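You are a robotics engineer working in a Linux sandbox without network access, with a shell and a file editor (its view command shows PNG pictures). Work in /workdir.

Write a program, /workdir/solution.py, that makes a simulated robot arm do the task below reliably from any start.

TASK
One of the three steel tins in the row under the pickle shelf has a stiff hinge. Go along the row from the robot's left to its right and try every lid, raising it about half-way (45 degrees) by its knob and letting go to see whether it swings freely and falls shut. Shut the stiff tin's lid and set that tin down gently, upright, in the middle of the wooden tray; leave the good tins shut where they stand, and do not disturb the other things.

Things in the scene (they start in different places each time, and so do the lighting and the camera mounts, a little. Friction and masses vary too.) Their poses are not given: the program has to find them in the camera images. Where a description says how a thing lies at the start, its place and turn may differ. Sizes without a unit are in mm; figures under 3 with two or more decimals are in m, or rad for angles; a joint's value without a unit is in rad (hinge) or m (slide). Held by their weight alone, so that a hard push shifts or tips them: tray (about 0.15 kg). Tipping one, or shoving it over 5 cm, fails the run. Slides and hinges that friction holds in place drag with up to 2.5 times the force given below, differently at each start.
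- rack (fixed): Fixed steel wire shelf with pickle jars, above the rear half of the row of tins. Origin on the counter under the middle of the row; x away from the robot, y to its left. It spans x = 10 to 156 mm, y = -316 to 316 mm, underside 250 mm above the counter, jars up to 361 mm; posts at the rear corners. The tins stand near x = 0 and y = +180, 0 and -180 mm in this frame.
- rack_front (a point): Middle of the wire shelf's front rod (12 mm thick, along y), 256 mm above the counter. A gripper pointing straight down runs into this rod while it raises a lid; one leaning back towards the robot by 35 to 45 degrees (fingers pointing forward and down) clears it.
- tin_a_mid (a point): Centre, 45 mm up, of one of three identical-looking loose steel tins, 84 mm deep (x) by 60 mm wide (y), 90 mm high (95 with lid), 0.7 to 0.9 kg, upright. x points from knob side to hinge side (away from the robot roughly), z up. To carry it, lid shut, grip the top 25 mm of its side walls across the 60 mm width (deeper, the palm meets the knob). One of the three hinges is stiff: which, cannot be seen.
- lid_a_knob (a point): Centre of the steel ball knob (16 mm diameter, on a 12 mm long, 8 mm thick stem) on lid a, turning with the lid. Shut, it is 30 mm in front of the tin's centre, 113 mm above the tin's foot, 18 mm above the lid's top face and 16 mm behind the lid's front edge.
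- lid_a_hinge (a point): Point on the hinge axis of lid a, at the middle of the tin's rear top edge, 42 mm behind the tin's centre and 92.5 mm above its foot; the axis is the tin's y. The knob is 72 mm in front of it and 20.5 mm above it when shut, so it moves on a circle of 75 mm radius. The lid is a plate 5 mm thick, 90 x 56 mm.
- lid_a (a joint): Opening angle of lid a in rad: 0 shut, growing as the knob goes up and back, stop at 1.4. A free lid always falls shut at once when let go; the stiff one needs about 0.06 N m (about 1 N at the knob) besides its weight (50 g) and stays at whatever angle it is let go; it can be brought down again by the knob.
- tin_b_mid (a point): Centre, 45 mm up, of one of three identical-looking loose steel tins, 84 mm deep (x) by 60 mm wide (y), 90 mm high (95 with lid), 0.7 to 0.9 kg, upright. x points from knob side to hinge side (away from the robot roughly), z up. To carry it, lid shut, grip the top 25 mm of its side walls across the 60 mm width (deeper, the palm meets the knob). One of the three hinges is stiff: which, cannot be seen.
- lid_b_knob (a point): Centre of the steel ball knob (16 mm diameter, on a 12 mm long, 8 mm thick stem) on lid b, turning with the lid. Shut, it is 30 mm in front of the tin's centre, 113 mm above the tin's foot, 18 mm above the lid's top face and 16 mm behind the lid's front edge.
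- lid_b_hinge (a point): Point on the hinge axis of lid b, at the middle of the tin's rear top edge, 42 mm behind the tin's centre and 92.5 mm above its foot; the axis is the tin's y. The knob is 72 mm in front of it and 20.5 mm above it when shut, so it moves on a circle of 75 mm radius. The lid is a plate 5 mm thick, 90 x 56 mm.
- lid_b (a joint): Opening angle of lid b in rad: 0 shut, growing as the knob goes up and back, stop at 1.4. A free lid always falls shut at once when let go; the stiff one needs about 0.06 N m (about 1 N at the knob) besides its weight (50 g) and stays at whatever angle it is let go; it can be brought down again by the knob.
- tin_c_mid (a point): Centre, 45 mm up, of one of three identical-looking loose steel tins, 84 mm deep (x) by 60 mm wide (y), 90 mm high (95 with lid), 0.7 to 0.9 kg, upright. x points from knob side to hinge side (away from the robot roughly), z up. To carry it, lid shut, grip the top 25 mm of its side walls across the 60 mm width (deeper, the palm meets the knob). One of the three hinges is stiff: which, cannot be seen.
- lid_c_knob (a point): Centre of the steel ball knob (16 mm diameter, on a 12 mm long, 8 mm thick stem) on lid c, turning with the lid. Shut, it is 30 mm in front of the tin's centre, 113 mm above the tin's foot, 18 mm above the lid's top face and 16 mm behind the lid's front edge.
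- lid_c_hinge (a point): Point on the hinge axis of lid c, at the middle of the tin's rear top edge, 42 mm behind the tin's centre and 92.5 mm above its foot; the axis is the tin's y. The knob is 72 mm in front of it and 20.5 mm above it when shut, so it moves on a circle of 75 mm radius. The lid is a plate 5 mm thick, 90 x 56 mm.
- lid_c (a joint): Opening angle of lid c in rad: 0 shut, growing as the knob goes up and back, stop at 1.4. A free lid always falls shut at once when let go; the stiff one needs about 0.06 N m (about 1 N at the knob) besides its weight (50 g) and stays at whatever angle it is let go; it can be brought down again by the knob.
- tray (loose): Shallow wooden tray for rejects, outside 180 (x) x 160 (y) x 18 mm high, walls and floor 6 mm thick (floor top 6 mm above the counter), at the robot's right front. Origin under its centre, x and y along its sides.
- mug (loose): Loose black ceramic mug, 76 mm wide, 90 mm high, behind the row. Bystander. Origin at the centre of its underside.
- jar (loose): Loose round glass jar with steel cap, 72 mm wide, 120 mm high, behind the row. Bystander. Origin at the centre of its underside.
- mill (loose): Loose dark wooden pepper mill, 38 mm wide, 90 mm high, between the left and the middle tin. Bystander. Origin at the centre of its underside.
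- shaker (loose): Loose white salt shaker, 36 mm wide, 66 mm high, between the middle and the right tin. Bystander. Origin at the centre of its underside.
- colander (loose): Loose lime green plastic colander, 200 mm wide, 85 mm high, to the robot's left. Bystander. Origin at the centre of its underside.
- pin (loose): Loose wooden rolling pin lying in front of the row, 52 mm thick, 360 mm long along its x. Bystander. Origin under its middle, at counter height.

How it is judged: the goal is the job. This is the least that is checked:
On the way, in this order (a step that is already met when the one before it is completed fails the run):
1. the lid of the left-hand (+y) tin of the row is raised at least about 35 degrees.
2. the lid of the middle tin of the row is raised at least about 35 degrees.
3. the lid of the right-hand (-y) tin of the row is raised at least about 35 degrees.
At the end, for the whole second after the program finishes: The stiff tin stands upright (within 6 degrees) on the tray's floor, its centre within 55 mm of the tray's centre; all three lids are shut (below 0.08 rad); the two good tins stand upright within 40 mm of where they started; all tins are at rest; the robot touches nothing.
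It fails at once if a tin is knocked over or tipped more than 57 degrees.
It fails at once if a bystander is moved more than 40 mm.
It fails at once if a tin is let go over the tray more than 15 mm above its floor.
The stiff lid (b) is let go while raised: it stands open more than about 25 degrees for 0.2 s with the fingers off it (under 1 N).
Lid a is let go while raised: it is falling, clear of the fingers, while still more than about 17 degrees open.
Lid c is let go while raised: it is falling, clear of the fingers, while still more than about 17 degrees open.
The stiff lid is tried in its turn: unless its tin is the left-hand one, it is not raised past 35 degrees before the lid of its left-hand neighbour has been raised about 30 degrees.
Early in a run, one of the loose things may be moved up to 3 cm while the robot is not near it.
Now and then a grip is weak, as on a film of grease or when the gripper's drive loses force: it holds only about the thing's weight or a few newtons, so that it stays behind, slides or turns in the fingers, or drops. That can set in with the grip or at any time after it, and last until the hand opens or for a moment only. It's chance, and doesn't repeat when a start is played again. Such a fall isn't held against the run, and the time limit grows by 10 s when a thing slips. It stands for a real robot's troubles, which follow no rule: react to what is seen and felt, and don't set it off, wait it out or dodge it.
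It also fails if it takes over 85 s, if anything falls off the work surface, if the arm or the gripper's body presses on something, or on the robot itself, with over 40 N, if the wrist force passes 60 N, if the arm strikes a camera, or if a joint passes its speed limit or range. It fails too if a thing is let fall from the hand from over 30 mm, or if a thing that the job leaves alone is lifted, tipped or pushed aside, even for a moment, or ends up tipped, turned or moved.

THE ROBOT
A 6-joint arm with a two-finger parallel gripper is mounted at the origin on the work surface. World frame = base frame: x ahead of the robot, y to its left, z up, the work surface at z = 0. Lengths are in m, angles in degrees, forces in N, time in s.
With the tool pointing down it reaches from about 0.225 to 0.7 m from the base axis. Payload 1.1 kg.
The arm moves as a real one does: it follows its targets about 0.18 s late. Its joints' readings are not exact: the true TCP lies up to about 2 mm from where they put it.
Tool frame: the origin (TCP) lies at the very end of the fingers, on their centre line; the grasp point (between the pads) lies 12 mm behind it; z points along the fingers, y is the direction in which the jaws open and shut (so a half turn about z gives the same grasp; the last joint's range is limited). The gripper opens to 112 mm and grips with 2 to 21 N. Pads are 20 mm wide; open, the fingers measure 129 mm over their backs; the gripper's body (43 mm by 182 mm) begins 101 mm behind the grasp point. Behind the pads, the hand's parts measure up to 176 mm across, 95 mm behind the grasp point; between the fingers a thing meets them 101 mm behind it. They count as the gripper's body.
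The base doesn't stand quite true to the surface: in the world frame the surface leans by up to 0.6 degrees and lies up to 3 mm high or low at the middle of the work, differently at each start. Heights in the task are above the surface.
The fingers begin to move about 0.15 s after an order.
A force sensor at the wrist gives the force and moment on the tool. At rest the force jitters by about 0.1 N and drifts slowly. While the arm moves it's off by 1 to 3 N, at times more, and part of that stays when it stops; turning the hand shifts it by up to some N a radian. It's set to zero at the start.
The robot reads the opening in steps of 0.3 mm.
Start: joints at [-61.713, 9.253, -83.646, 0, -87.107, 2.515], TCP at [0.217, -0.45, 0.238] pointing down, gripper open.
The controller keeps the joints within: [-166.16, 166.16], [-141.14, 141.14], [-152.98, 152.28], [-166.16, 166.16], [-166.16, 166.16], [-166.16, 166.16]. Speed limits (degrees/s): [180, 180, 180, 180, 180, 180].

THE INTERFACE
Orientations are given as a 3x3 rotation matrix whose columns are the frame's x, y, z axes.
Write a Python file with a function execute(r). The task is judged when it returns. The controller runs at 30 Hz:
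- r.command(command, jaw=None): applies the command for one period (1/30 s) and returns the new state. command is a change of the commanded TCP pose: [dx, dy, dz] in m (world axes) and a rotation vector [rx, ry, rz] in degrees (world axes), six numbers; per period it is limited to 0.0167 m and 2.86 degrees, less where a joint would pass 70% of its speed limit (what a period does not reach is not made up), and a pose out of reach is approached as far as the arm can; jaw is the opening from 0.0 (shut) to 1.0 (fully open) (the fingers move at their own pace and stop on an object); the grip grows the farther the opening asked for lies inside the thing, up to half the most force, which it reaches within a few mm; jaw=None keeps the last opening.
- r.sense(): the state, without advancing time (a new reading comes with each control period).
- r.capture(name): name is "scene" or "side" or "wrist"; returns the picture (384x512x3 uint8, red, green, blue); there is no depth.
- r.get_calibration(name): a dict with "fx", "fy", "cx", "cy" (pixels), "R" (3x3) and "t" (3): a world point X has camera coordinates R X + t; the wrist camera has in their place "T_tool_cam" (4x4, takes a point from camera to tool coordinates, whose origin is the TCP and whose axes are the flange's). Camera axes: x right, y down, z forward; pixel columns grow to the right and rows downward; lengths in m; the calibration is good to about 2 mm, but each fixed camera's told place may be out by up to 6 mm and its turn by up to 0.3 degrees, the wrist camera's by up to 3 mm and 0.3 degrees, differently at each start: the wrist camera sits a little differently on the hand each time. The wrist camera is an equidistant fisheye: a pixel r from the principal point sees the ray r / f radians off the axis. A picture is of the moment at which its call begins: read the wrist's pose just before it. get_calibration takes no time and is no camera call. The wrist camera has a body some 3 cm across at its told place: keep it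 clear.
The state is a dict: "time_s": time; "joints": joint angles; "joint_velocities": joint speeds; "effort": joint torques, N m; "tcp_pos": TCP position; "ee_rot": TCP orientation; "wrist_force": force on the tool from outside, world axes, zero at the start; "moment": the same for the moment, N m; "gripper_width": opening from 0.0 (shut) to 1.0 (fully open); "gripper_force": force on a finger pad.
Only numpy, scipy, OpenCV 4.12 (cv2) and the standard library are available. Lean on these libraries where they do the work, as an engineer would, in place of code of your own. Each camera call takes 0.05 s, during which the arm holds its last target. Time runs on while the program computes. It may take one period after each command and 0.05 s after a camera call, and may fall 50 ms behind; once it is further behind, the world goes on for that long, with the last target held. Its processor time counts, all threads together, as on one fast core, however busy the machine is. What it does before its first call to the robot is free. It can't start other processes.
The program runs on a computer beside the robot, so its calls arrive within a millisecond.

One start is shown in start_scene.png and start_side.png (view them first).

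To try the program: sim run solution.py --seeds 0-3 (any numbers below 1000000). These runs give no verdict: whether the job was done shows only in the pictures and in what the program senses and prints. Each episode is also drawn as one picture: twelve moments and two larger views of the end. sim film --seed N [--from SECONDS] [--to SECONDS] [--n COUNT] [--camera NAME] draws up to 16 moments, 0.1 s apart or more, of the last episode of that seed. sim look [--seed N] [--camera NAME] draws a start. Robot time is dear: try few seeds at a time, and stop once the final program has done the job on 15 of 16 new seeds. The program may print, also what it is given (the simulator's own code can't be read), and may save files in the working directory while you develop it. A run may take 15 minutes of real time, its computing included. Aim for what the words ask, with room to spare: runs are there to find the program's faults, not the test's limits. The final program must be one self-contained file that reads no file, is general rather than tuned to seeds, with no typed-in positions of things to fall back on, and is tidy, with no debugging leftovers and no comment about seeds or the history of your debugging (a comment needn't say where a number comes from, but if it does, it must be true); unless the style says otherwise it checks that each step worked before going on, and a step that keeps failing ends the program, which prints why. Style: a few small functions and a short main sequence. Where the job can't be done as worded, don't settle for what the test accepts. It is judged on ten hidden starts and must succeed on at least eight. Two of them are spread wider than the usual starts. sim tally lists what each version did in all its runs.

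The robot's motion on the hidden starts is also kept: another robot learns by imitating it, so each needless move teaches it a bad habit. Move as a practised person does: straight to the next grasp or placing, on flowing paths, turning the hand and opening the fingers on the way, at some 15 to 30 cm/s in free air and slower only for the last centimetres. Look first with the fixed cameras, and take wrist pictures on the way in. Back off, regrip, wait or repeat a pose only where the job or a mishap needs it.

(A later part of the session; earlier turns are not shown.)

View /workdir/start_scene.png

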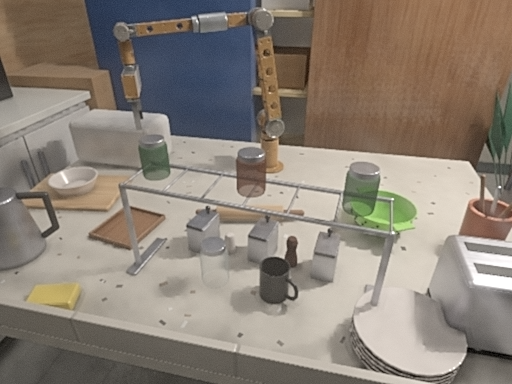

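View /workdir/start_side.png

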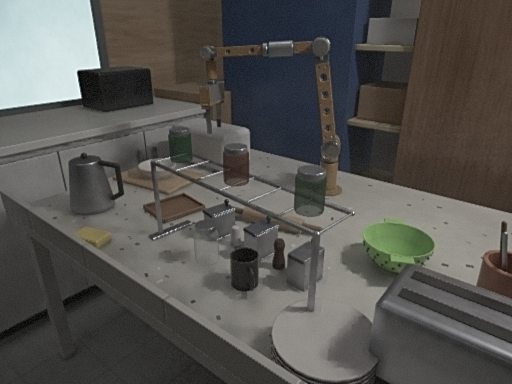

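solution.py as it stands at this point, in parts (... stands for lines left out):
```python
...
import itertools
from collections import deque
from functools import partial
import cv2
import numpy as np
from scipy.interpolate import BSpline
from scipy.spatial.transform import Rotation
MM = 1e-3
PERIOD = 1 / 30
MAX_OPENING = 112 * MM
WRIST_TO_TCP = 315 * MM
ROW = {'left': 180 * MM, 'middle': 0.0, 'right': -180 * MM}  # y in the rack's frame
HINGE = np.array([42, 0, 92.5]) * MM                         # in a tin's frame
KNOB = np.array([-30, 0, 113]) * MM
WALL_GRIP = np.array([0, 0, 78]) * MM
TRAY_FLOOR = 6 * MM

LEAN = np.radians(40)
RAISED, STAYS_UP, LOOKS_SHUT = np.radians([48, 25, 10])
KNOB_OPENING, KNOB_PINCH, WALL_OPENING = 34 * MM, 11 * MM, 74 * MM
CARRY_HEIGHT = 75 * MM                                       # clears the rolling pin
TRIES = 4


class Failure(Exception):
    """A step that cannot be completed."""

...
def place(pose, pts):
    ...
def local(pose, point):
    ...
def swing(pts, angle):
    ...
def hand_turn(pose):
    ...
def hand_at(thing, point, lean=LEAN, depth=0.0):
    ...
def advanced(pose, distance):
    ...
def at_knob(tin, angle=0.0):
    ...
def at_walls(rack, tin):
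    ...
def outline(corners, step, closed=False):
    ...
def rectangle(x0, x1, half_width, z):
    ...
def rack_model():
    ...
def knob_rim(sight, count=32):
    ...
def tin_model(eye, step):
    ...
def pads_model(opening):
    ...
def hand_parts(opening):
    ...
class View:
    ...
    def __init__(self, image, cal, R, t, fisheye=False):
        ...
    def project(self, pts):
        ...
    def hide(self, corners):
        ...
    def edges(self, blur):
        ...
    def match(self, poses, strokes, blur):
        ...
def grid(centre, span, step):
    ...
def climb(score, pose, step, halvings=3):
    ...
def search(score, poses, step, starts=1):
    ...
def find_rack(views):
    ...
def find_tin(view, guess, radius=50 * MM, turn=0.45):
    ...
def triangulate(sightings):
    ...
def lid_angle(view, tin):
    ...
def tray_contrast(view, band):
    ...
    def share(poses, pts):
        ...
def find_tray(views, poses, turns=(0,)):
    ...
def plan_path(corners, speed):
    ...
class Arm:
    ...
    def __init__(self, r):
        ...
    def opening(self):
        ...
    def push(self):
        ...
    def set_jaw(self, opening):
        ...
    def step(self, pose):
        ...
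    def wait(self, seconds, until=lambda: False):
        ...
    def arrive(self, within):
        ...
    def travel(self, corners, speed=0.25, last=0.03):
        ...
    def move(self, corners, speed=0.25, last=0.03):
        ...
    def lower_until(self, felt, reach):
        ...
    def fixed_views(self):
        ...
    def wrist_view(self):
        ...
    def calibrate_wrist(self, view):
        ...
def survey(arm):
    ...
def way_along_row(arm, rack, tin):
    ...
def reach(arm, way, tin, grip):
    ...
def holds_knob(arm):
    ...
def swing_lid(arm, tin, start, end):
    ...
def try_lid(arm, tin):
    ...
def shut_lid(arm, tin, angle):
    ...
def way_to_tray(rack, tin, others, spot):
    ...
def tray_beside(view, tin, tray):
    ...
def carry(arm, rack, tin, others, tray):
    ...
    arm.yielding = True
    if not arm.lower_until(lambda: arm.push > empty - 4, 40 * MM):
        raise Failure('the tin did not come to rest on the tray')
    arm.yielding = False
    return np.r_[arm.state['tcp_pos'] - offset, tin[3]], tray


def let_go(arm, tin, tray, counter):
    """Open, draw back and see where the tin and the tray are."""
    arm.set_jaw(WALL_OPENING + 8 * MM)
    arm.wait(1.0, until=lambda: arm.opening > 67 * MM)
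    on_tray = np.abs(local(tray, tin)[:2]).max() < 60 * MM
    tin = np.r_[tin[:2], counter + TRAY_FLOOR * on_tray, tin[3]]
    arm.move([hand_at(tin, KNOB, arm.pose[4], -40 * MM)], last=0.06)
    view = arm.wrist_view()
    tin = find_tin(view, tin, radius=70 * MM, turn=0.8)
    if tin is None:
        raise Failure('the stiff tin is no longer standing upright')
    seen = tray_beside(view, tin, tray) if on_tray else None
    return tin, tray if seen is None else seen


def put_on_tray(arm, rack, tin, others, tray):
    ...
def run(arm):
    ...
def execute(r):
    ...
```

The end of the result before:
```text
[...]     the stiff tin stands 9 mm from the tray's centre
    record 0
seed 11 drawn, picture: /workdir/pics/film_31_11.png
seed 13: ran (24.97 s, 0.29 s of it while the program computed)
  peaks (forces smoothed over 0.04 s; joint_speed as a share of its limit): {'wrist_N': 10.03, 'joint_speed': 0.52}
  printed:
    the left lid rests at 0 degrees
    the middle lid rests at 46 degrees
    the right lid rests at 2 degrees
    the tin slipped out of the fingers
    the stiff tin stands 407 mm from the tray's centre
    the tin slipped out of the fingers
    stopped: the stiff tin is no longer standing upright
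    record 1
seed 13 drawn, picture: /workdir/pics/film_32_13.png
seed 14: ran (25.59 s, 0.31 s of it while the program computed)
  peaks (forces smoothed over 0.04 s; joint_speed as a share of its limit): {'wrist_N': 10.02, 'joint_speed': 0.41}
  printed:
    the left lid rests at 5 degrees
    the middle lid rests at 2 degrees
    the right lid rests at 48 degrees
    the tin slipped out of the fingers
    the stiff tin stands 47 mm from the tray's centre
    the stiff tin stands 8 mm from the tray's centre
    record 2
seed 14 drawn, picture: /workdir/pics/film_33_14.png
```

```bash
cd /workdir; python3 show.py 1 18 24 3; sim film --seed 13 --from 21.5 --to 24.9 --n 12 --camera wrist; sim tally | tail -4
```

View /workdir/pics/film_32_13.png

View /workdir/pics/film_31_11.png

```text
find_rack 0.0 0.114 [ 0.5997  0.1     0.     -0.045 ]
find_tray 0.0 0.056 [ 0.4255 -0.2588  0.     -0.06  ]
find_tin 3.12 0.02 [ 0.6039  0.2851  0.     -0.17  ]
find_tin 3.97 0.02 [ 0.6044  0.2863  0.     -0.1625]
lid_angle 6.32 0.003 0.0
find_tin 6.4 0.021 [0.6098 0.106  0.     0.04  ]
find_tin 7.58 0.02 [0.6093 0.1051 0.     0.03  ]
lid_angle 9.97 0.003 46.5
lid_angle 12.08 0.004 3.7499999999999996
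find_tin 12.08 0.008 [ 0.6123  0.1041 -0.0008  0.045 ]
find_tin 12.17 0.02 [ 0.5881 -0.0787  0.     -0.0375]
find_tin 13.45 0.019 [ 0.5873 -0.0821  0.     -0.11  ]
lid_angle 15.83 0.004 1.5000000000000002
find_tin 15.92 0.018 [ 0.6124  0.1026 -0.0008  0.0325]
find_tin 17.0 0.019 [ 0.6124  0.1037 -0.0008  0.04  ]
find_tin 19.28 0.068 [ 0.6131  0.102  -0.0013  0.0457]
find_tin 23.56 0.053 None
18.02 [621.3 104.2  66.3] [-0.6 -1.9  0.7] [  15.   12. -119.  -42.  -12.   50.] F [0.1 0.1 0. ] w 67.5 0.0
18.12 [621.3 104.2  66.3] [ 0.2 -1.6  0.6] [  14.   12. -119.  -42.  -12.   51.] F [-0.2  0.3  0.1] w 60.2 10.5
18.22 [621.3 104.2  71. ] [ 0.4 -1.8 -4. ] [  14.   12. -119.  -42.  -12.   51.] F [-0.3  0.6 -0.5] w 60.7 0.0
18.32 [620.7 104.3  82.6] [  0.2  -2.9 -14.7] [  15.   12. -119.  -40.  -13.   49.] F [ 0.4  1.7 -2.5] w 62.0 0.6
18.42 [618.  104.4 100.7] [  1.9  -3.4 -25. ] [  15.   11. -118.  -37.  -14.   46.] F [ 1.7  2.4 -2.5] w 62.0 0.6
18.52 [610.7 104.7 119.2] [  7.6  -3.9 -27.9] [  15.    9. -118.  -33.  -16.   42.] F [ 0.3 -1.4 -2.4] w 62.0 0.0
18.62 [606.6 104.9 124.5] [  7.8  -3.8 -15. ] [  15.    7. -117.  -30.  -18.   39.] F [ 0.3 -0.5 -0.3] w 62.0 0.0
18.72 [606.6 104.9 124.5] [ 3.9 -1.4 -5.5] [  16.    5. -117.  -28.  -19.   37.] F [ 0.3 -0.4 -0.1] w 65.0 0.0
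18.82 [605.9 104.9 124.7] [ 2.7  0.1 -2.4] [  16.    5. -117.  -28.  -20.   37.] F [-0.1 -0.5 -0. ] w 76.4 0.0
18.92 [599.3 104.4 127. ] [ 8.3  1.8 -1.6] [  16.    5. -117.  -27.  -20.   37.] F [ 0.6 -0.3 -0.7] w 81.3 0.0
19.02 [586.2 103.6 131.6] [16.   2.9 -3. ] [  16.    4. -118.  -27.  -21.   37.] F [ 0.9 -0.6 -0.4] w 82.0 0.0
19.12 [573.1 102.7 136.2] [18.2  2.7 -4.2] [  17.    2. -119.  -27.  -21.   37.] F [ 0.6  0.5 -0.1] w 82.0 0.0
19.22 [563.  102.1 139.7] [16.4  2.6 -3.5] [  17.   -0. -121.  -27.  -22.   37.] F [ 0.9 -0.8  0.5] w 82.0 0.0
19.43 [556.7 101.7 141.9] [4.9 1.5 0. ] [  18.   -4. -123.  -27.  -23.   36.] F [-0.2  0.3 -0.3] w 82.0 0.0
19.52 [559.7 100.6 138.6] [-0.6  2.1  3.4] [  18.   -4. -123.  -26.  -23.   36.] F [-0.2 -0.4  0. ] w 82.0 0.0
19.62 [567.4 100.  129.8] [-6.8  2.4 10.5] [  18.   -4. -123.  -26.  -22.   36.] F [0.2 0.4 0.9] w 82.0 0.0
19.73 [579.6 100.5 115.7] [-14.8   0.7  15.4] [  17.   -2. -123.  -27.  -21.   36.] F [-1.1 -0.9 -0. ] w 82.0 0.0
19.82 [591.9 101.1 101.4] [-18.   -0.6  17.1] [  17.    0. -123.  -29.  -19.   38.] F [-0.4 -0.3 -0. ] w 82.0 0.0
19.93 [602.2 101.5  89.5] [-17.3  -1.1  15.9] [  16.    3. -122.  -31.  -17.   40.] F [-0.2  0.1 -0.3] w 82.0 0.0
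20.02 [609.9 101.9  80.4] [-14.9  -1.3  13. ] [  16.    6. -121.  -33.  -16.   42.] F [-0.7  0.9 -1. ] w 82.0 0.0
20.12 [615.3 102.1  74.2] [-11.8  -1.2   9.4] [  15.    8. -121.  -36.  -14.   44.] F [-2.4 -0.6 -0.6] w 82.0 0.0
20.23 [619.  102.3  69.9] [-9.1 -1.1  6.5] [  15.    9. -120.  -37.  -13.   46.] F [-0.4 -0.4  0.2] w 82.0 0.0
20.32 [621.5 102.4  67. ] [-6.7 -0.7  4.6] [  15.   10. -120.  -39.  -12.   48.] F [-0.5 -0.6 -0.5] w 82.0 0.0
20.43 [621.6 102.4  66.9] [-2.9 -0.2  2.1] [  14.   11. -119.  -40.  -12.   49.] F [ 0.6 -1.1 -0.8] w 82.0 0.0
20.52 [621.6 102.4  66.9] [-0.9  0.1  1.4] [  14.   11. -119.  -41.  -12.   49.] F [ 0.7 -0.1 -0.3] w 81.5 0.0
20.62 [621.6 102.4  66.9] [0.1 0.4 1.3] [  14.   12. -119.  -41.  -12.   49.] F [ 0.1 -0.2 -0.5] w 71.6 0.0
20.73 [621.6 102.4  66.9] [0.5 0.  1.3] [  14.   12. -119.  -41.  -12.   49.] F [-0.7  0.3  2.8] w 60.2 10.5
20.82 [621.6 102.4  69.2] [ 0.7 -0.1 -1.1] [  14.   12. -119.  -41.  -12.   49.] F [-0.9 -0.7  0.5] w 60.2 10.5
20.93 [621.3 102.4  78.5] [  0.6  -0.2 -10.4] [  14.   12. -119.  -40.  -12.   48.] F [ 3.1  0.7 -3.3] w 60.2 10.5
21.02 [619.6 102.5  94.8] [ -2.4  -2.6 -26.4] [  15.   11. -119.  -37.  -13.   45.] F [ 1.7 -0.2 -8.8] w 60.2 10.5
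21.12 [614.1 102.8 114. ] [ -3.4  -6.1 -40.2] [  15.   10. -119.  -33.  -15.   41.] F [ -0.7  -0.9 -10.6] w 60.2 10.5
21.23 [601.7 103.3 129.3] [  5.9  -8.5 -38.4] [  15.    8. -118.  -29.  -18.   38.] F [ 2.2 -1.9 -8.6] w 60.2 10.5
21.32 [583.3 103.5 136.9] [ 17.9  -5.4 -26. ] [  16.    5. -118.  -27.  -20.   36.] F [ 1.9  0.4 -8.8] w 60.2 10.5
21.43 [563.7 102.8 140.5] [ 25.7  -1.1 -13.8] [  16.    2. -119.  -27.  -21.   36.] F [ 0.5 -0.7 -7.2] w 60.2 10.5
21.52 [543.7 101.8 141.8] [26.8  2.6 -9.1] [  17.   -1. -122.  -27.  -22.   36.] F [-0.  -1.5 -8.9] w 60.2 10.5
21.62 [523.8 100.  141.9] [26.8  5.4 -6.5] [  18.   -4. -124.  -27.  -23.   37.] F [-0.4 -0.6 -8.9] w 60.2 10.5
21.73 [504.8  94.2 141.9] [26.4  9.2 -4.8] [  19.   -8. -127.  -27.  -24.   38.] F [-0.6  0.  -7.8] w 60.2 10.5
21.82 [490.8  80.4 141.9] [21.9 17.1 -3.5] [  19.  -11. -130.  -27.  -24.   38.] F [ 0.   0.7 -8.5] w 60.2 10.5
21.93 [487.6  60.8 141.9] [10.6 25.5 -3.3] [  18.  -14. -132.  -24.  -25.   34.] F [-1.1  1.2 -8.5] w 60.2 10.5
22.02 [486.7  40.9 141.9] [ 3.8 28.5 -3.7] [  16.  -16. -133.  -20.  -25.   29.] F [ 0.1  0.7 -8.2] w 60.2 10.5
22.12 [485.8  21.1 141.9] [ 1.1 29.5 -4. ] [  12.  -17. -133.  -15.  -25.   21.] F [ 0.7 -0.9 -9.6] w 60.2 10.5
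22.23 [484.9   1.6 141.9] [ 0.2 30.3 -3.8] [   9.  -18. -133.   -9.  -25.   13.] F [ 2.7 -1.2 -8.7] w 60.2 10.5
22.32 [484.1 -17.8 141.9] [-1.3 30.8 -5.6] [   5.  -18. -133.   -3.  -25.    4.] F [ 1.1 -0.4 -8. ] w 60.2 10.5
22.43 [483.2 -37.4 141.9] [-3.3 31.4 -8. ] [   1.  -18. -133.    3.  -25.   -4.] F [ -1.7   0.9 -10. ] w 60.2 10.5
22.52 [482.2 -57.3 141.9] [ 4.2 31.7  3.1] [  -3.  -18. -132.    9.  -26.  -13.] F [1.8 1.  1.8] w 61.7 0.0
22.62 [480.8 -77.2 142. ] [ 5.8 31.6  6.6] [  -7.  -18. -131.   15.  -27.  -22.] F [-0.5 -0.9 -0.2] w 62.0 0.0
22.73 [480.8 -77.2 142. ] [ 5.3 10.5  8.6] [ -11.  -18. -130.   20.  -28.  -28.] F [ 1.9 -1.1 -0.2] w 62.0 0.0
22.82 [480.8 -77.2 142. ] [4.7 3.8 8.7] [ -13.  -17. -130.   22.  -28.  -31.] F [ 0.5 -0.2 -0.5] w 68.3 0.0
22.93 [479.1 -75.6 142. ] [5.8 0.1 8.2] [ -13.  -17. -130.   23.  -29.  -32.] F [ 0.4 -0.3 -0.5] w 79.2 0.0
23.02 [472.4 -69.2 142. ] [11.9 -5.8  8.7] [ -13.  -17. -130.   23.  -29.  -32.] F [ 0.4 -0.2 -0.2] w 81.8 0.0
23.12 [460.5 -58.  141.9] [ 18.3 -12.2   8.4] [ -13.  -19. -131.   21.  -29.  -30.] F [ 1.7  0.2 -0.1] w 82.0 0.0
23.23 [446.6 -44.8 141.9] [ 21.9 -16.    7.6] [ -11.  -21. -132.   19.  -29.  -27.] F [-1.3 -0.8 -0.8] w 82.0 0.0
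23.32 [434.9 -33.7 141.9] [ 21.1 -15.6   6.9] [  -9.  -24. -134.   16.  -29.  -23.] F [ 0.9 -0.3 -1.7] w 82.0 0.0
23.43 [425.5 -24.8 141.9] [ 18.6 -13.3   6.2] [  -7.  -26. -136.   13.  -29.  -18.] F [ 0.6 -1.2 -1.1] w 82.0 0.0
23.52 [418.5 -18.2 141.9] [15.5 -9.   5.6] [  -4.  -29. -138.   10.  -30.  -14.] F [0.2 1.3 0.5] w 82.0 0.0
picture: /workdir/pics/part_1_13.png
version 7, dev11.py: 1 runs, on seeds 11; peak wrist force 10 N, highest fall 19 mm, largest shift of a thing to be left alone 163 mm
version 8, dev13.py: 1 runs, on seeds 13; peak wrist force 10 N, highest fall 6 mm, largest shift of a thing to be left alone 72 mm
version 9, dev14.py: 1 runs, on seeds 14; peak wrist force 10 N, highest fall 38 mm, largest shift of a thing to be left alone 2 mm
The program as it stands hasn't run.
```

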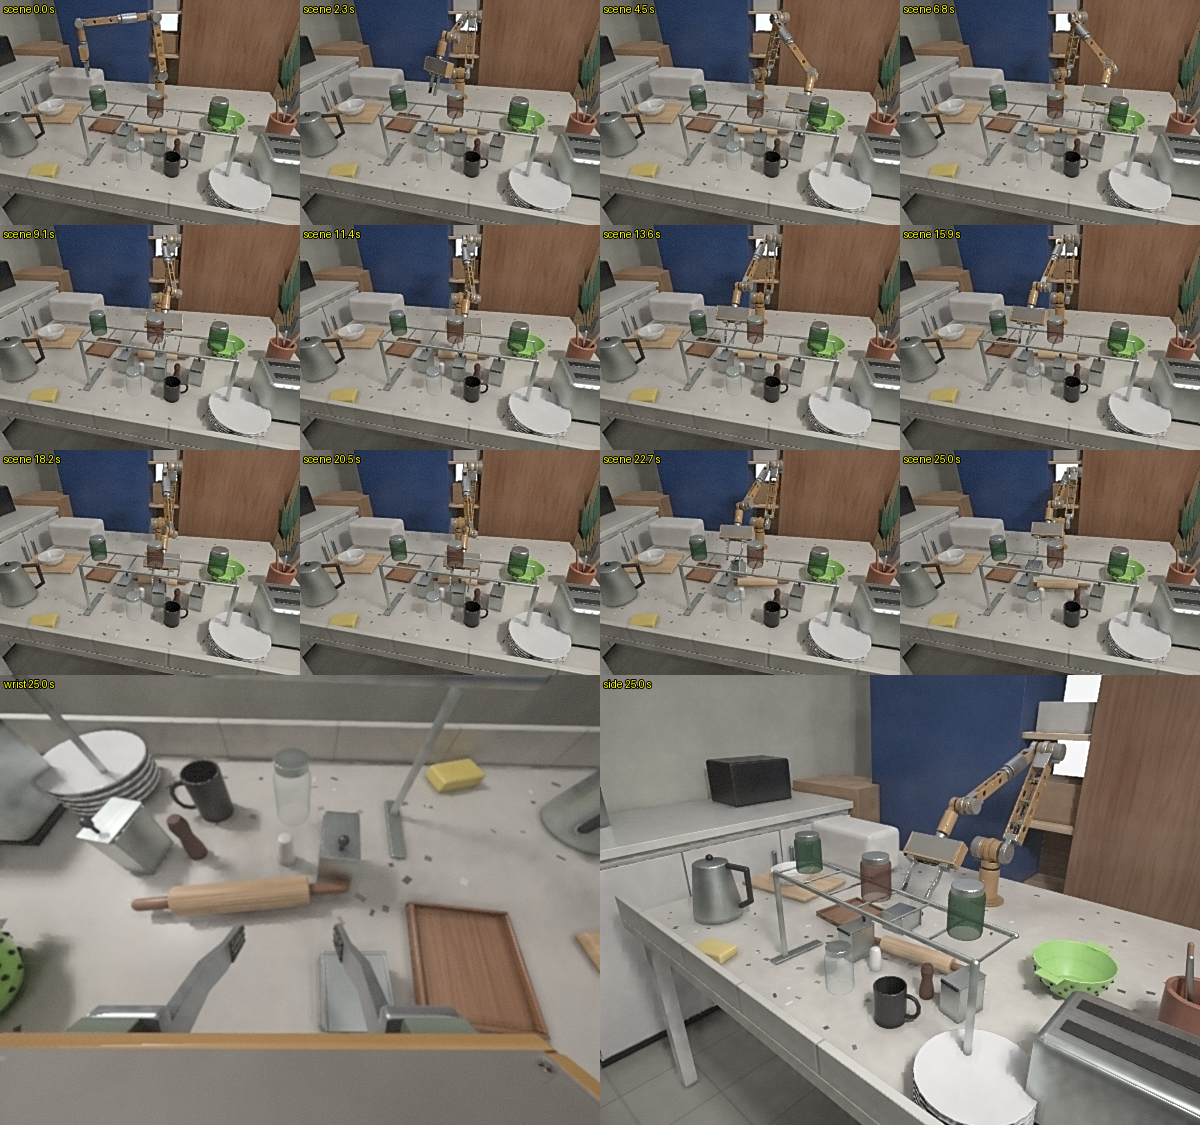

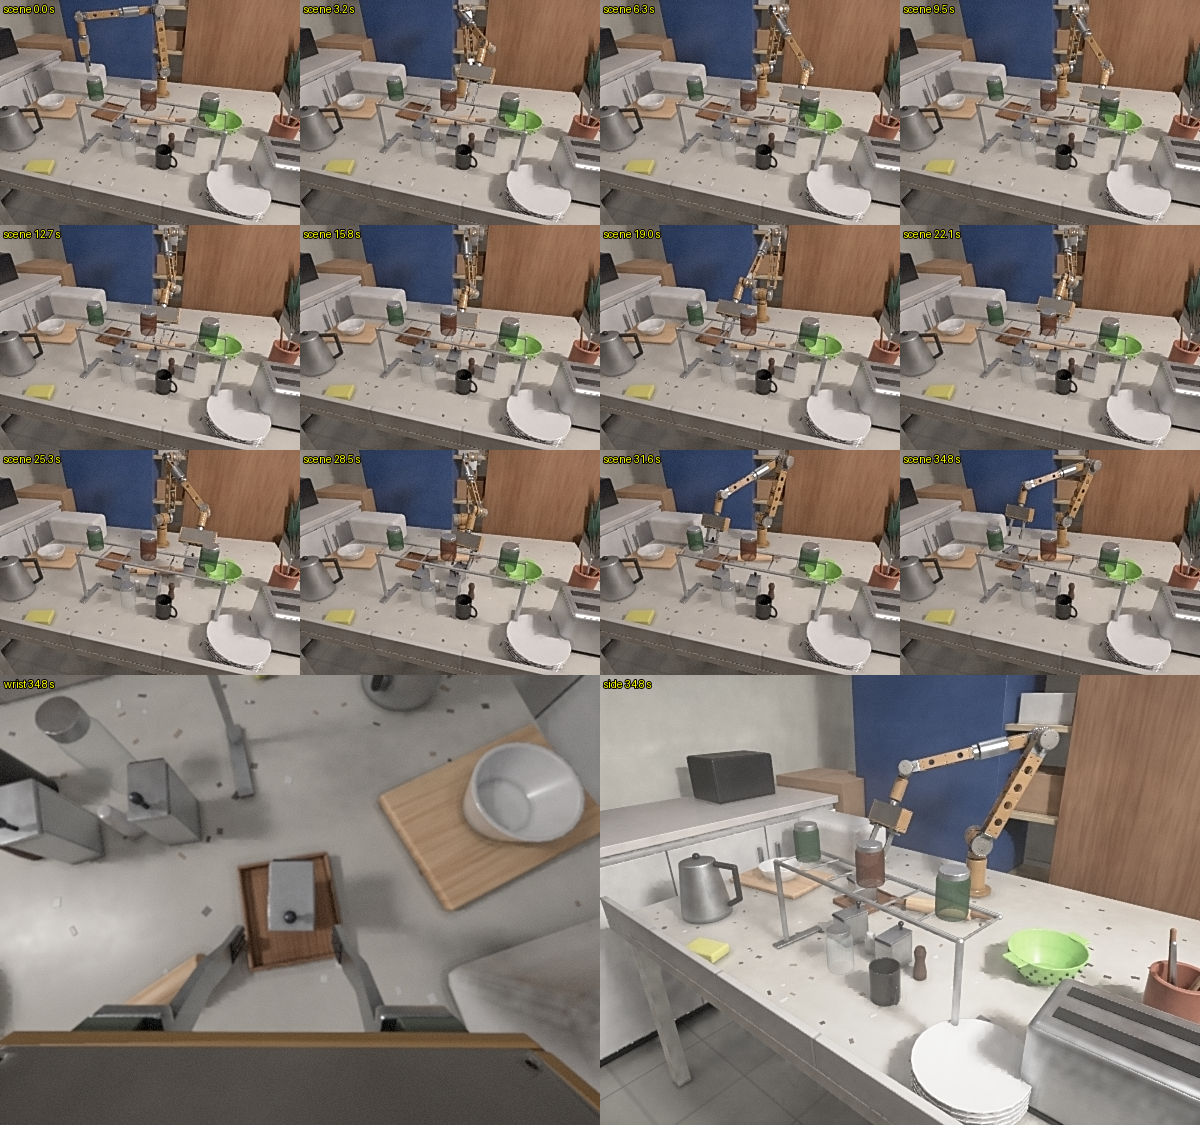

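```bash
cd /workdir; python3 - <<'E'
s=open('solution.py').read()
def rep(a,b):
    global s
    assert a in s,a
    s=s.replace(a,b)
i=s.index('def carry');j=s.index('def let_go')
s=s[:i]+'''def set_down(arm, hanging):
    """Lower the tin until the tray takes its weight, given the force felt while it hung."""
    arm.yielding = True
    if not arm.lower_until(lambda: arm.push > hanging + 3.5, 50 * MM):
        raise Failure('the tin did not come to rest on the tray')
    arm.yielding = False


def carry(arm, rack, tin, others, tray):
    """Grip the tin and set it down on the tray, stopping early if the grip fails.

    Returns the tin's pose when it was last felt, and the tray's pose.
    """
    arm.arrive(8 * MM)
    empty, offset, counter = arm.push, arm.pose[:3] - tin[:3], tin[2]
    arm.set_jaw(0)
    if not arm.wait(0.7, until=lambda: arm.state['gripper_force'] > 8):
        print('the grip on the tin is weak')
        return tin, tray
    corners = way_to_tray(rack, tin, others, np.r_[tray[:2], others[-1][2] + TRAY_FLOOR])
    look_at, felt = 0.18, []
    for left in arm.travel([np.r_[corner + offset, arm.pose[3:]] for corner in corners], speed=0.22):
        foot = np.r_[arm.state['tcp_pos'] - offset, tin[3]]
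        felt.append(arm.push)
        weightless = min(felt[-4:]) > empty - 3
        stayed_behind = weightless and left > 0.1 and 20 * MM < foot[2] - counter < 45 * MM
        if stayed_behind or arm.opening < 50 * MM:
            print('the tin slipped out of the fingers')
            return tin, tray
        if arm.push < empty - 3:
            tin = foot
        if left < 30 * MM and arm.push > np.median(felt) + 3.5:
            break
        if 50 * MM < left < look_at and foot[2] > counter + 30 * MM:
            seen = tray_beside(arm.wrist_view(), foot, tray)
            tray, look_at = (tray, left - 40 * MM) if seen is None else (seen, 0)
            arm.goal[:2] = tray[:2] + offset[:2]
    set_down(arm, np.median(felt))
    return np.r_[arm.state['tcp_pos'] - offset, tin[3]], tray


'''+s[j:]
rep("CARRY_HEIGHT = 75 * MM ","CARRY_HEIGHT = 85 * MM ")
open('solution.py','w').write(s)
E
cat solution.py; awk 'length>115' solution.py | wc -l
```

```text
"""Try the three tins' lids from left to right and put the stiff tin on the tray.

A thing's pose is (x, y, z, yaw); the hand's is (x, y, z, yaw, lean), in m and rad.
Things are found by matching their known outlines against the edges in the pictures.
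"""
import itertools
from collections import deque
from functools import partial

import cv2
import numpy as np
from scipy.interpolate import BSpline
from scipy.spatial.transform import Rotation

MM = 1e-3
PERIOD = 1 / 30
MAX_OPENING = 112 * MM
WRIST_TO_TCP = 315 * MM

ROW = {'left': 180 * MM, 'middle': 0.0, 'right': -180 * MM}  # y in the rack's frame
HINGE = np.array([42, 0, 92.5]) * MM                         # in a tin's frame
KNOB = np.array([-30, 0, 113]) * MM
WALL_GRIP = np.array([0, 0, 78]) * MM
TRAY_FLOOR = 6 * MM

LEAN = np.radians(40)
RAISED, STAYS_UP, LOOKS_SHUT = np.radians([48, 25, 10])
KNOB_OPENING, KNOB_PINCH, WALL_OPENING = 34 * MM, 11 * MM, 74 * MM
CARRY_HEIGHT = 85 * MM                                       # clears the rolling pin
TRIES = 4


class Failure(Exception):
    """A step that cannot be completed."""


# ---------------------------------------------------------------- geometry

def place(pose, pts):
    """Points of a thing at one pose or many, in the world: (..., points, 3)."""
    x, y, z, yaw = (np.asarray(pose, np.float32)[..., i, None] for i in range(4))
    a, b, c = np.asarray(pts, np.float32).reshape(-1, 3).T
    cos, sin = np.cos(yaw), np.sin(yaw)
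    return np.stack([x + cos * a - sin * b, y + sin * a + cos * b, z + c], -1)


def local(pose, point):
    """A world point in the frame of a thing."""
    return Rotation.from_euler('z', -pose[3]).apply(point[:3] - pose[:3])


def swing(pts, angle):
    """Points of the shut lid after it has opened by the angle, in the tin's frame."""
    return Rotation.from_euler('y', angle).apply(pts - HINGE) + HINGE


def hand_turn(pose):
    return Rotation.from_euler('ZYX', [pose[3], -pose[4], np.pi])


def hand_at(thing, point, lean=LEAN, depth=0.0):
    """Hand pose facing a thing, with the fingertips `depth` beyond a point of it."""
    pose = np.r_[place(thing, point)[0], thing[3], lean]
    return advanced(pose, depth)


def advanced(pose, distance):
    """The hand pose moved along the fingers."""
    return pose + np.r_[hand_turn(pose).apply([0, 0, distance]), 0, 0]


def at_knob(tin, angle=0.0):
    """The knob sits near the pads' tips, so that the fingers stay off the lid."""
    return hand_at(tin, swing(KNOB, angle) + [0, 0, 1 * MM], depth=9 * MM)


def at_walls(rack, tin):
    """The pads lie above the tin's centre. The farther under the shelf it stands,
    the more the hand leans, which keeps the wrist camera off the front rod."""
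    x, y, _ = local(rack, tin)
    lean = np.interp(x if abs(y) < 0.35 else min(x, 0), [-0.11, -0.04, 0.01, 0.06], [25, 40, 40, 55])
    return hand_at(tin, WALL_GRIP, np.radians(lean), depth=13 * MM)


# ---------------------------------------------------------------- models

def outline(corners, step, closed=False):
    """Short strokes along a polyline: (n, 2 ends, 3)."""
    corners = np.asarray(corners, float)
    strokes = []
    for a, b in zip(corners, np.roll(corners, -1, 0) if closed else corners[1:]):
        length = np.linalg.norm(b - a)
        n = max(1, round(length / step))
        pts = a + np.outer((np.arange(n) + 0.5) / n, b - a)
        strokes.append(np.stack([pts, pts + MM * (b - a) / length], 1))
    return np.concatenate(strokes)


def rectangle(x0, x1, half_width, z):
    return np.array([(x0, -half_width, z), (x1, -half_width, z),
                     (x1, half_width, z), (x0, half_width, z)]) * MM


def rack_model():
    rods = [[(x, -310, 256), (x, 310, 256)] for x in (16, 150)]
    rods += [[(16, y, 256), (150, y, 256)] for y in np.linspace(-310, 310, 7)]
    rods += [[(150, y, 10), (150, y, 250)] for y in (-310, 310)]
    return np.concatenate([outline(np.array(rod) * MM, 45 * MM) for rod in rods])


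def knob_rim(sight, count=32):
    """The ball's rim about its centre, as seen along a line of sight."""
    across = np.linalg.svd(sight[None])[2][1:]
    turn = np.linspace(0, 2 * np.pi, count, endpoint=False)
    return 8 * MM * np.stack([np.c_[np.cos(turn + d), np.sin(turn + d)] for d in (0, 0.02)], 1) @ across


def tin_model(eye, step):
    """The shut lid, its knob and the walls that face `eye`."""
    foot, up = rectangle(-42, 42, 30, 0), [0, 0, 90 * MM]
    walls = [outline([a + up, a, b, b + up], 2 * step) for a, b in zip(foot, np.roll(foot, -1, 0))
             if (a + b) @ (eye - a) > 30 * MM * np.linalg.norm(a + b)]
    lid = outline(rectangle(-46, 44, 28, 95), step, closed=True)
    return np.concatenate([lid, KNOB + knob_rim(eye - KNOB, round(0.17 / step))] + walls)


def pads_model(opening):
    """The outlines of the two dark finger pads, in the tool frame."""
    pad = np.array([(9, 2, -1), (9, 0, -1), (-9, 0, -1), (-9, 0, -37), (-9, 2, -37), (9, 2, -37)]) * MM
    pad[:, 1] += opening / 2
    return np.concatenate([outline(pad * [1, side, 1], 2 * MM, closed=True) for side in (-1, 1)])


def hand_parts(opening):
    """Corners of convex pieces that cover the fingers, in the tool frame."""
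    tip, bend, root = ([(x, opening / 2 / MM + y, z) for x in (-half, half) for y in ys]
                       for half, ys, z in ((11, (-1, 10), 1), (12, (-1, 11), -38), (14, (6, 21), -100)))
    return [np.array(part) * [MM, side * MM, MM] for part in (tip + bend, bend + root) for side in (-1, 1)]


# ---------------------------------------------------------------- vision

class View:
    """A picture with its camera; `clear` is 0 where the hand hides the scene."""

    def __init__(self, image, cal, R, t, fisheye=False):
        self.image, self.cal, self.fisheye = image, cal, fisheye
        self.R, self.t, self.eye = R.astype(np.float32), t.astype(np.float32), -R.T @ t
        self.clear = np.ones(image.shape[:2], np.float32)
        self.edge_maps = {}

    def project(self, pts):
        cam = (pts.reshape(-1, 3).astype(np.float32) @ self.R.T + self.t).reshape(pts.shape)
        x, y, z = cam[..., 0], cam[..., 1], cam[..., 2]
        off_axis = np.sqrt(x * x + y * y) + 1e-9
        scale = np.arctan2(off_axis, z) / off_axis if self.fisheye else 1 / z
        fx, fy, cx, cy = (float(self.cal[key]) for key in ('fx', 'fy', 'cx', 'cy'))
        return x * scale * fx + cx, y * scale * fy + cy

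    def hide(self, corners):
        hull = cv2.convexHull(np.stack(self.project(corners), -1).round().astype(np.int32))
        cv2.fillConvexPoly(self.clear, hull, 0)

    def edges(self, blur):
        """Edge strength (0 to 1) times the cosine and sine of twice the edge's direction."""
        if not self.edge_maps:
            grey = cv2.cvtColor(self.image, cv2.COLOR_RGB2GRAY).astype(np.float32)
            grey = cv2.GaussianBlur(grey / grey.mean(), (0, 0), 0.8)
            gx, gy = (cv2.Sobel(grey, -1, *order, scale=1 / 8) for order in ((1, 0), (0, 1)))
            size = cv2.magnitude(gx, gy) + 1e-6
            weight = self.clear / (size * (size + 0.03))
            self.edge_maps[0] = cv2.merge([(gy * gy - gx * gx) * weight, -2 * gx * gy * weight])
        if blur not in self.edge_maps:
            self.edge_maps[blur] = cv2.GaussianBlur(self.edge_maps[0], (0, 0), blur)
        return self.edge_maps[blur]

    def match(self, poses, strokes, blur):
        """For each pose, how well the strokes lie along edges of the picture (at most 1)."""
        u, v = self.project(place(poses, strokes[:, 0]))
        u2, v2 = self.project(place(poses, strokes[:, 1]))
        du, dv = u2 - u, v2 - v
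        edge = cv2.remap(self.edges(blur), u, v, cv2.INTER_LINEAR)
        agree = edge[..., 0] * (du * du - dv * dv) + edge[..., 1] * 2 * du * dv
        return (agree / (du * du + dv * dv + 1e-9)).mean(-1)


def grid(centre, span, step):
    axes = [np.linspace(-s, s, 2 * round(s / d) + 1) for s, d in zip(span, step)]
    return centre + np.stack(np.meshgrid(*axes), -1).reshape(-1, len(axes))


def climb(score, pose, step, halvings=3):
    """Hill-climb a score that rates many poses at once; returns the pose and its score."""
    step = np.array(step, float)
    moves = np.array(list(itertools.product(*[(0, -1, 1) if s else (0,) for s in step])))
    for _ in range(25):
        scores = score(pose + moves * step)
        best = scores.argmax()
        pose = pose + moves[best] * step
        if best == 0:
            step, halvings = step / 2, halvings - 1
            if not halvings:
                break
    return pose, scores[best]


def search(score, poses, step, starts=1):
    """Climb from the best few of the poses."""
    best = poses[np.argsort(-score(poses))[:starts]]
    return max((climb(score, pose, step) for pose in best), key=lambda found: found[1])


def find_rack(views):
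    """Search all of the counter ahead on which the arm could work at the row."""
    model = rack_model()
    poses = grid([0.56, 0, 0, 0], [0.19, 0.26, 0, 0.45], [0.016, 0.02, 1, 0.045])
    rack, score = search(lambda p: sum(v.match(p, model, 2.5) for v in views),
                         poses, [8 * MM, 8 * MM, 0, 0.02], starts=8)
    if score < 0.2 * len(views):
        raise Failure('the rack is not to be seen')
    return rack


def find_tin(view, guess, radius=50 * MM, turn=0.45):
    """Pose of a shut, upright tin near a guess and at its height; None if there is none."""
    model = tin_model(local(guess, view.eye), 11 * MM)
    poses = grid(guess, [radius, radius, 0, turn], [5 * MM, 5 * MM, 1, 0.11])
    tin, _ = search(lambda p: view.match(p, model, 2), poses, [2 * MM, 2 * MM, 0, 0.04], starts=3)
    eye = local(tin, view.eye)
    model, rim = tin_model(eye, 4 * MM), KNOB + knob_rim(eye - KNOB)
    tin, score = climb(lambda p: view.match(p, model, 1), tin, [1 * MM, 1 * MM, 0, 0.02])
    tin, _ = climb(lambda p: view.match(p, rim, 1), tin, [0.5 * MM, 0.5 * MM, 0, 0])
    return tin if score > 0.2 else None


def triangulate(sightings):
    """The tin's pose from (view, tin) sightings, which all assumed the same height.

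    The last one is slid along its line of sight to the height at which the knob's
    sightings agree, the less so the more alike the views are.
    """
    knobs = np.array([place(tin, KNOB)[0] for _, tin in sightings])
    sights = knobs - [view.eye for view, _ in sightings]
    slopes = sights / sights[:, 2:]
    apart, parting = knobs - knobs.mean(0), slopes - slopes.mean(0)
    rise = -(apart * parting).sum() / ((parting ** 2).sum() + 0.02)
    return sightings[-1][1] + np.r_[slopes[-1] * np.clip(rise, -7 * MM, 7 * MM), 0]


def lid_angle(view, tin):
    """The opening angle at which the knob is seen on its circle about the hinge."""
    angles = np.radians(np.arange(-12, 70, 0.75))
    circle = np.array([swing(KNOB, angle) for angle in angles])
    centres = place(tin, circle[:, None] + np.outer(np.arange(-5, 6) * MM, [0, 1, 0]))
    scores = view.match(np.c_[centres, np.zeros(len(centres))], knob_rim(view.eye - centres.mean(0)), 0)
    return max(0.0, angles[scores.reshape(len(angles), -1).max(1).argmax()])


def tray_contrast(view, band):
    """A score for tray poses: how much browner it is just inside the rim than just outside."""
    colour = cv2.blur(view.image, (3, 3)).astype(np.float32) + 5
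    redness = np.log(colour[..., 0] / colour[..., 1])
    wood = np.clip((redness - np.median(redness[::4, ::4]) - 0.06) / 0.15, 0, 1)
    wood = cv2.GaussianBlur((wood - 0.5) * view.clear, (0, 0), band * (0.35 if view.fisheye else 0.09))
    inside, outside = (outline(rectangle(-90 - d, 90 + d, 80 + d, 9), band * 1.6 * MM, closed=True)[:, 0]
                       for d in (-band, band))

    def share(poses, pts):
        return cv2.remap(wood, *view.project(place(poses, pts)), cv2.INTER_LINEAR).mean(-1)

    return lambda poses: share(poses, inside) - share(poses, outside)


def find_tray(views, poses, turns=(0,)):
    """The best of the poses in all views, settled in the last view at each further turn; or None."""
    contrasts = [tray_contrast(view, 14) for view in views]
    tray, score = search(lambda p: sum(c(p) for c in contrasts), poses, [6 * MM, 6 * MM, 0, 0.08], starts=3)
    if score < 0.1 * len(views):
        return None
    nearby = [grid(tray + [0, 0, 0, turn], [18 * MM, 18 * MM, 0, 0.12], [3 * MM, 3 * MM, 1, 0.04]) for turn in turns]
    return search(tray_contrast(views[-1], 5), np.concatenate(nearby), [1 * MM, 1 * MM, 0, 0.02])[0]


# ---------------------------------------------------------------- the arm

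def plan_path(corners, speed):
    """Hand poses on a curve that rounds the corners, and how far along it each one lies.

    Stretches on which the hand or the base turns quickly count as longer than they are.
    """
    degree = min(2, len(corners) - 1)
    knots = np.r_[[0] * degree, np.linspace(0, 1, len(corners) - degree + 1), [1] * degree]
    path = BSpline(knots, np.array(corners), degree)(np.linspace(0, 1, 200))
    x, y, _, yaw, lean = path.T
    behind = WRIST_TO_TCP * np.sin(lean)
    base = np.arctan2(y - behind * np.sin(yaw), x - behind * np.cos(yaw))
    turning = (np.abs(np.diff([yaw, lean, base, base - yaw])) / np.radians([[36], [36], [55], [40]])).max(0)
    lengths = np.maximum(np.linalg.norm(np.diff(path[:, :3], axis=0), axis=1), turning * speed)
    return path, np.r_[0, np.cumsum(lengths)]


class Arm:
    """Keeps the hand on a reference pose and takes the pictures."""

    def __init__(self, r):
        self.r, self.state = r, r.sense()
        yaw, pitch, _ = Rotation.from_matrix(self.state['ee_rot']).as_euler('ZYX')
        self.pose = np.r_[self.state['tcp_pos'], yaw, -pitch]
        self.trail = deque(maxlen=24)
        self.jaw = None
        self.yielding = False  # set in contact, where the arm's own give should not be fought
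        self.mount = r.get_calibration('wrist')['T_tool_cam'].copy()

    @property
    def opening(self):
        return self.state['gripper_width'] * MAX_OPENING

    @property
    def push(self):
        """Upward force on the hand."""
        return self.state['wrist_force'][2]

    def set_jaw(self, opening):
        self.jaw = opening / MAX_OPENING

    def step(self, pose):
        """One period towards a pose, slowly trimming off what the arm's lag does not explain."""
        state, trim = self.r.sense(), 0.0 if self.yielding else 0.03
        self.trail.append(np.r_[state['time_s'], self.pose])
        times, *axes = np.transpose(self.trail)
        lagged = state['time_s'] - np.linspace(0.09, 0.28, 5)
        due = np.array([np.interp(lagged, times, axis).mean() for axis in axes])
        error, sideways = due[:3] - state['tcp_pos'], state['ee_rot'][:, 1]
        shift = pose[:3] - self.pose[:3] + trim * (error + 2 * sideways * (error @ sideways))
        turn = (hand_turn(pose) * hand_turn(self.pose).inv()).as_rotvec(degrees=True)
        turn += trim * (hand_turn(due) * Rotation.from_matrix(state['ee_rot']).inv()).as_rotvec(degrees=True)
        self.state, self.pose = self.r.command(np.r_[shift, turn], self.jaw), pose
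        self.trail.append(np.r_[self.state['time_s'], pose])
        if np.linalg.norm(self.state['wrist_force']) > 35:
            raise Failure('the hand has run into something')

    def wait(self, seconds, until=lambda: False):
        """Hold the pose for a time or until a condition is met; tells whether it is."""
        for _ in range(round(seconds / PERIOD)):
            if until():
                break
            self.step(self.pose)
        return until()

    def arrive(self, within):
        self.wait(0.7, until=lambda: np.linalg.norm(self.state['tcp_pos'] - self.pose[:3]) < within)

    def travel(self, corners, speed=0.25, last=0.03):
        """Move on a curve that rounds the corners, ending at speed `last`.

        Yields the distance still to go after each period. Shifting `self.goal`
        meanwhile bends the rest of the way smoothly to the new goal.
        """
        path, marks = plan_path([self.pose, *corners], speed)
        self.goal, bend, done, pace = path[-1].copy(), np.zeros(5), 0.0, 0.0
        while done < marks[-1]:
            left = marks[-1] - done
            pace = min(speed, pace + 0.7 * PERIOD, np.sqrt(last ** 2 + 0.6 * left), last + 3.5 * left)
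            stride = min(pace * PERIOD, left)
            done = done + stride if stride < left else marks[-1]
            bend += (self.goal - path[-1] - bend) * min(1, 2 * stride / left)
            self.step(np.array([np.interp(done, marks, axis) for axis in path.T]) + bend)
            yield marks[-1] - done

    def move(self, corners, speed=0.25, last=0.03):
        for _ in self.travel(corners, speed, last):
            pass

    def lower_until(self, felt, reach):
        """Creep down until felt() stays true at rest; False if it does not within the reach."""
        bottom, steady = self.pose[2] - reach, 0
        while steady < 3 and self.pose[2] > bottom:
            steady = steady + 1 if felt() else 0
            self.step(self.pose - [0, 0, 0 if steady else 0.03 * PERIOD, 0, 0])
        return steady == 3

    def fixed_views(self):
        cals = {name: self.r.get_calibration(name) for name in ('scene', 'side')}
        return [View(self.r.capture(name), cal, cal['R'], cal['t']) for name, cal in cals.items()]

    def wrist_view(self):
        state = self.r.sense()
        R, tcp = state['ee_rot'], state['tcp_pos']
        to_camera = (R @ self.mount[:3, :3]).T
        view = View(self.r.capture('wrist'), self.r.get_calibration('wrist'), to_camera,
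                    -to_camera @ (tcp + R @ self.mount[:3, 3]), fisheye=True)
        for part in hand_parts(self.opening):
            view.hide(tcp + part @ R.T)
        view.clear[-55:] = 0
        return view

    def calibrate_wrist(self, view):
        """Correct the camera's place on the hand by where it sees the finger pads."""
        to_camera = self.mount[:3, :3].T
        view = View(view.image, view.cal, to_camera, -to_camera @ self.mount[:3, 3], fisheye=True)
        model = pads_model(self.opening)
        poses = grid(np.zeros(4), [4 * MM, 4 * MM, 4 * MM, 0], [1 * MM] * 4)
        offset, score = search(lambda p: view.match(p, model, 0), poses, [0.5 * MM] * 3 + [0])
        if score > 0.5:
            self.mount[:3, 3] -= offset[:3]


# ---------------------------------------------------------------- the job

def survey(arm):
    """Poses of the rack, the three tins and the tray, before the arm moves."""
    views, wrist = arm.fixed_views(), arm.wrist_view()
    rack = find_rack(views)
    tins = {name: np.r_[place(rack, [0, y, 0])[0], rack[3]] for name, y in ROW.items()}
    right_front = grid([0.45, -0.32, 0, 0], [0.26, 0.26, 0, np.pi / 2], [0.02, 0.02, 1, np.pi / 10])
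    tray = find_tray(views + [wrist], right_front, turns=(0, np.pi / 2))
    if tray is None:
        raise Failure('the tray is not to be seen')
    arm.calibrate_wrist(wrist)
    return rack, tins, tray


def way_along_row(arm, rack, tin):
    """Corners that lead the hand over the knobs and in front of the shelf towards a tin."""
    if arm.pose[4] > LEAN / 2:
        return [advanced(arm.pose, -max(20 * MM, (0.165 - arm.pose[2]) / np.cos(LEAN)))]
    near = hand_at(rack, [-0.15, ROW['right'], 0.21])
    far = hand_at(rack, [-0.11, local(rack, tin)[1] - 0.1, 0.18])
    near[3:] += 0.55 * (arm.pose[3:] - near[3:])
    return [near, far]


def reach(arm, way, tin, grip):
    """Bring the open fingers along a way to the pose grip(tin); returns the tin's measured pose.

    The tin is looked at from the side as it comes into view, and again just before the knob.
    """
    goal = grip(tin)
    door = hand_at(tin, KNOB, goal[4], -25 * MM)
    run_in = np.linalg.norm((goal - door)[:3])
    sightings, near = [], False
    for left in arm.travel(way + [advanced(door, -40 * MM), door, goal]):
        in_view = abs(local(tin, arm.state['tcp_pos'])[1]) < 0.19
        if in_view and not sightings or left < run_in and not near:
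            view = arm.wrist_view()
            seen = find_tin(view, tin)
            if seen is not None:
                sightings.append((view, seen))
                tin, near = triangulate(sightings), left < run_in
                arm.goal = grip(tin)
            elif left < run_in - 12 * MM:
                raise Failure('a tin is not where it should be')
    return tin


def holds_knob(arm):
    return 13.5 * MM < arm.opening < 19 * MM


def swing_lid(arm, tin, start, end):
    """Take the knob, move the lid between two angles and let go; tells whether the knob was held."""
    arm.arrive(8 * MM)
    rest = arm.push
    arm.set_jaw(KNOB_PINCH)
    arm.yielding = True
    arm.wait(0.8, until=lambda: arm.opening < 18 * MM and arm.state['gripper_force'] > 3)
    arc = [at_knob(tin, angle) for angle in np.linspace(start, end, 9)[1:]]
    held = holds_knob(arm) and all(holds_knob(arm) for _ in arm.travel(arc, speed=0.09))
    if held and end == 0:
        held = arm.lower_until(lambda: arm.push > rest + 5, 15 * MM)
        arm.move([np.r_[arm.pose[:2], arm.state['tcp_pos'][2], arm.pose[3:]]])
    elif held:
        arm.wait(0.15)
        held = holds_knob(arm)
    arm.set_jaw(KNOB_OPENING)
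    if arm.pose[2] < at_knob(tin)[2]:
        arm.move([at_knob(tin) + [0, 0, 2 * MM, 0, 0]])
    arm.wait(0.8, until=lambda: arm.opening > 22 * MM)
    arm.yielding = False
    return held


def try_lid(arm, tin):
    """Raise the lid and let go; returns the tin's pose and the angle at which the lid stays."""
    angle = 0.0
    for _ in range(TRIES):
        held = swing_lid(arm, tin, angle, RAISED)
        arm.wait(0.27)
        angle = lid_angle(arm.wrist_view(), tin)
        if held:
            return tin, angle
        print('the knob slipped; taking it again')
        if angle < LOOKS_SHUT:
            tin, angle = reach(arm, [], tin, at_knob), 0.0
        else:
            arm.move([at_knob(tin, angle)])
    raise Failure('a lid could not be raised')


def shut_lid(arm, tin, angle):
    """Bring the lid down until it is felt to sit on the tin; returns the tin's pose."""
    for _ in range(TRIES):
        arm.move([at_knob(tin, angle)])
        held = swing_lid(arm, tin, angle, 0.0)
        view = arm.wrist_view()
        angle = lid_angle(view, tin)
        if held and angle < STAYS_UP:
            seen = find_tin(view, tin, radius=10 * MM, turn=0.11)
            return tin if seen is None else seen
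        print('the lid may still be open; taking the knob again')
    raise Failure('the stiff lid could not be shut')


def way_to_tray(rack, tin, others, spot):
    """Corners for the tin's foot: up, out in front of the tins still to be passed, and down."""
    x, y, z = local(rack, tin)
    ahead = [p for p in (local(rack, other) for other in others) if p[1] < y + 60 * MM]
    flat = [(x - 40 * MM, y)] if x > -60 * MM and y > ROW['right'] - 60 * MM else []
    if ahead:
        lane, end = min(x, min(p[0] for p in ahead) - 115 * MM), min(p[1] for p in ahead) - 60 * MM
        flat += [(lane, y - 10 * MM), (lane, y - 70 * MM)] if flat else []
        flat += [(lane, end)]
    return ([tin[:3] + [0, 0, 50 * MM]] + [place(rack, [*p, z + CARRY_HEIGHT])[0] for p in flat]
            + [spot + [0, 0, height] for height in (CARRY_HEIGHT, 40 * MM, 0)])


def tray_beside(view, tin, tray):
    """The tray's pose near where it was, from a wrist picture in which the tin hides part of it."""
    view.hide(place(tin, np.r_[rectangle(-50, 50, 34, 0), rectangle(-50, 50, 34, 98)]))
    return find_tray([view], grid(tray, [40 * MM, 40 * MM, 0, 0.1], [8 * MM, 8 * MM, 1, 0.1]))


def set_down(arm, hanging):
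    """Lower the tin until the tray takes its weight, given the force felt while it hung."""
    arm.yielding = True
    if not arm.lower_until(lambda: arm.push > hanging + 3.5, 50 * MM):
        raise Failure('the tin did not come to rest on the tray')
    arm.yielding = False


def carry(arm, rack, tin, others, tray):
    """Grip the tin and set it down on the tray, stopping early if the grip fails.

    Returns the tin's pose when it was last felt, and the tray's pose.
    """
    arm.arrive(8 * MM)
    empty, offset, counter = arm.push, arm.pose[:3] - tin[:3], tin[2]
    arm.set_jaw(0)
    if not arm.wait(0.7, until=lambda: arm.state['gripper_force'] > 8):
        print('the grip on the tin is weak')
        return tin, tray
    corners = way_to_tray(rack, tin, others, np.r_[tray[:2], others[-1][2] + TRAY_FLOOR])
    look_at, felt = 0.18, []
    for left in arm.travel([np.r_[corner + offset, arm.pose[3:]] for corner in corners], speed=0.22):
        foot = np.r_[arm.state['tcp_pos'] - offset, tin[3]]
        felt.append(arm.push)
        weightless = min(felt[-4:]) > empty - 3
        stayed_behind = weightless and left > 0.1 and 20 * MM < foot[2] - counter < 45 * MM
        if stayed_behind or arm.opening < 50 * MM:
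            print('the tin slipped out of the fingers')
            return tin, tray
        if arm.push < empty - 3:
            tin = foot
        if left < 30 * MM and arm.push > np.median(felt) + 3.5:
            break
        if 50 * MM < left < look_at and foot[2] > counter + 30 * MM:
            seen = tray_beside(arm.wrist_view(), foot, tray)
            tray, look_at = (tray, left - 40 * MM) if seen is None else (seen, 0)
            arm.goal[:2] = tray[:2] + offset[:2]
    set_down(arm, np.median(felt))
    return np.r_[arm.state['tcp_pos'] - offset, tin[3]], tray


def let_go(arm, tin, tray, counter):
    """Open, draw back and see where the tin and the tray are."""
    arm.set_jaw(WALL_OPENING + 8 * MM)
    arm.wait(1.0, until=lambda: arm.opening > 67 * MM)
    on_tray = np.abs(local(tray, tin)[:2]).max() < 60 * MM
    tin = np.r_[tin[:2], counter + TRAY_FLOOR * on_tray, tin[3]]
    arm.move([hand_at(tin, KNOB, arm.pose[4], -40 * MM)], last=0.06)
    view = arm.wrist_view()
    tin = find_tin(view, tin, radius=70 * MM, turn=0.8)
    if tin is None:
        raise Failure('the stiff tin is no longer standing upright')
    seen = tray_beside(view, tin, tray) if on_tray else None
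    return tin, tray if seen is None else seen


def put_on_tray(arm, rack, tin, others, tray):
    """Move the tin to the middle of the tray, picking it up again if it ends anywhere else."""
    arm.set_jaw(WALL_OPENING)
    if abs(local(tin, arm.pose)[1]) < 20 * MM:
        arm.wait(0.6, until=lambda: arm.opening > 55 * MM)
        arm.move([at_walls(rack, tin)])
    else:
        tin = reach(arm, way_along_row(arm, rack, tin), tin, partial(at_walls, rack))
    for _ in range(TRIES):
        tin, tray = let_go(arm, *carry(arm, rack, tin, others, tray), counter=others[-1][2])
        miss = np.linalg.norm(tin[:2] - tray[:2])
        print(f"the stiff tin stands {miss / MM:.0f} mm from the tray's centre")
        if miss < 28 * MM:
            return
        grip = at_walls(rack, tin)
        arm.move([hand_at(tin, KNOB, grip[4], depth) for depth in (-35 * MM, 0)] + [grip])
    raise Failure('the stiff tin keeps slipping')


def run(arm):
    rack, tins, tray = survey(arm)
    stiff = []
    arm.set_jaw(KNOB_OPENING)
    for name, tin in tins.items():
        tin = reach(arm, way_along_row(arm, rack, tin), tin, at_knob)
        tins[name], angle = try_lid(arm, tin)
        print(f'the {name} lid rests at {np.degrees(angle):.0f} degrees')
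        if angle > STAYS_UP:
            stiff.append(name)
            tins[name] = shut_lid(arm, tins[name], angle)
    if len(stiff) != 1:
        raise Failure(f'{len(stiff)} lids stayed open, not one')
    tin = tins.pop(stiff[0])
    put_on_tray(arm, rack, tin, list(tins.values()), tray)


def execute(r):
    try:
        run(Arm(r))
    except Failure as why:
        print(f'stopped: {why}')
1
```

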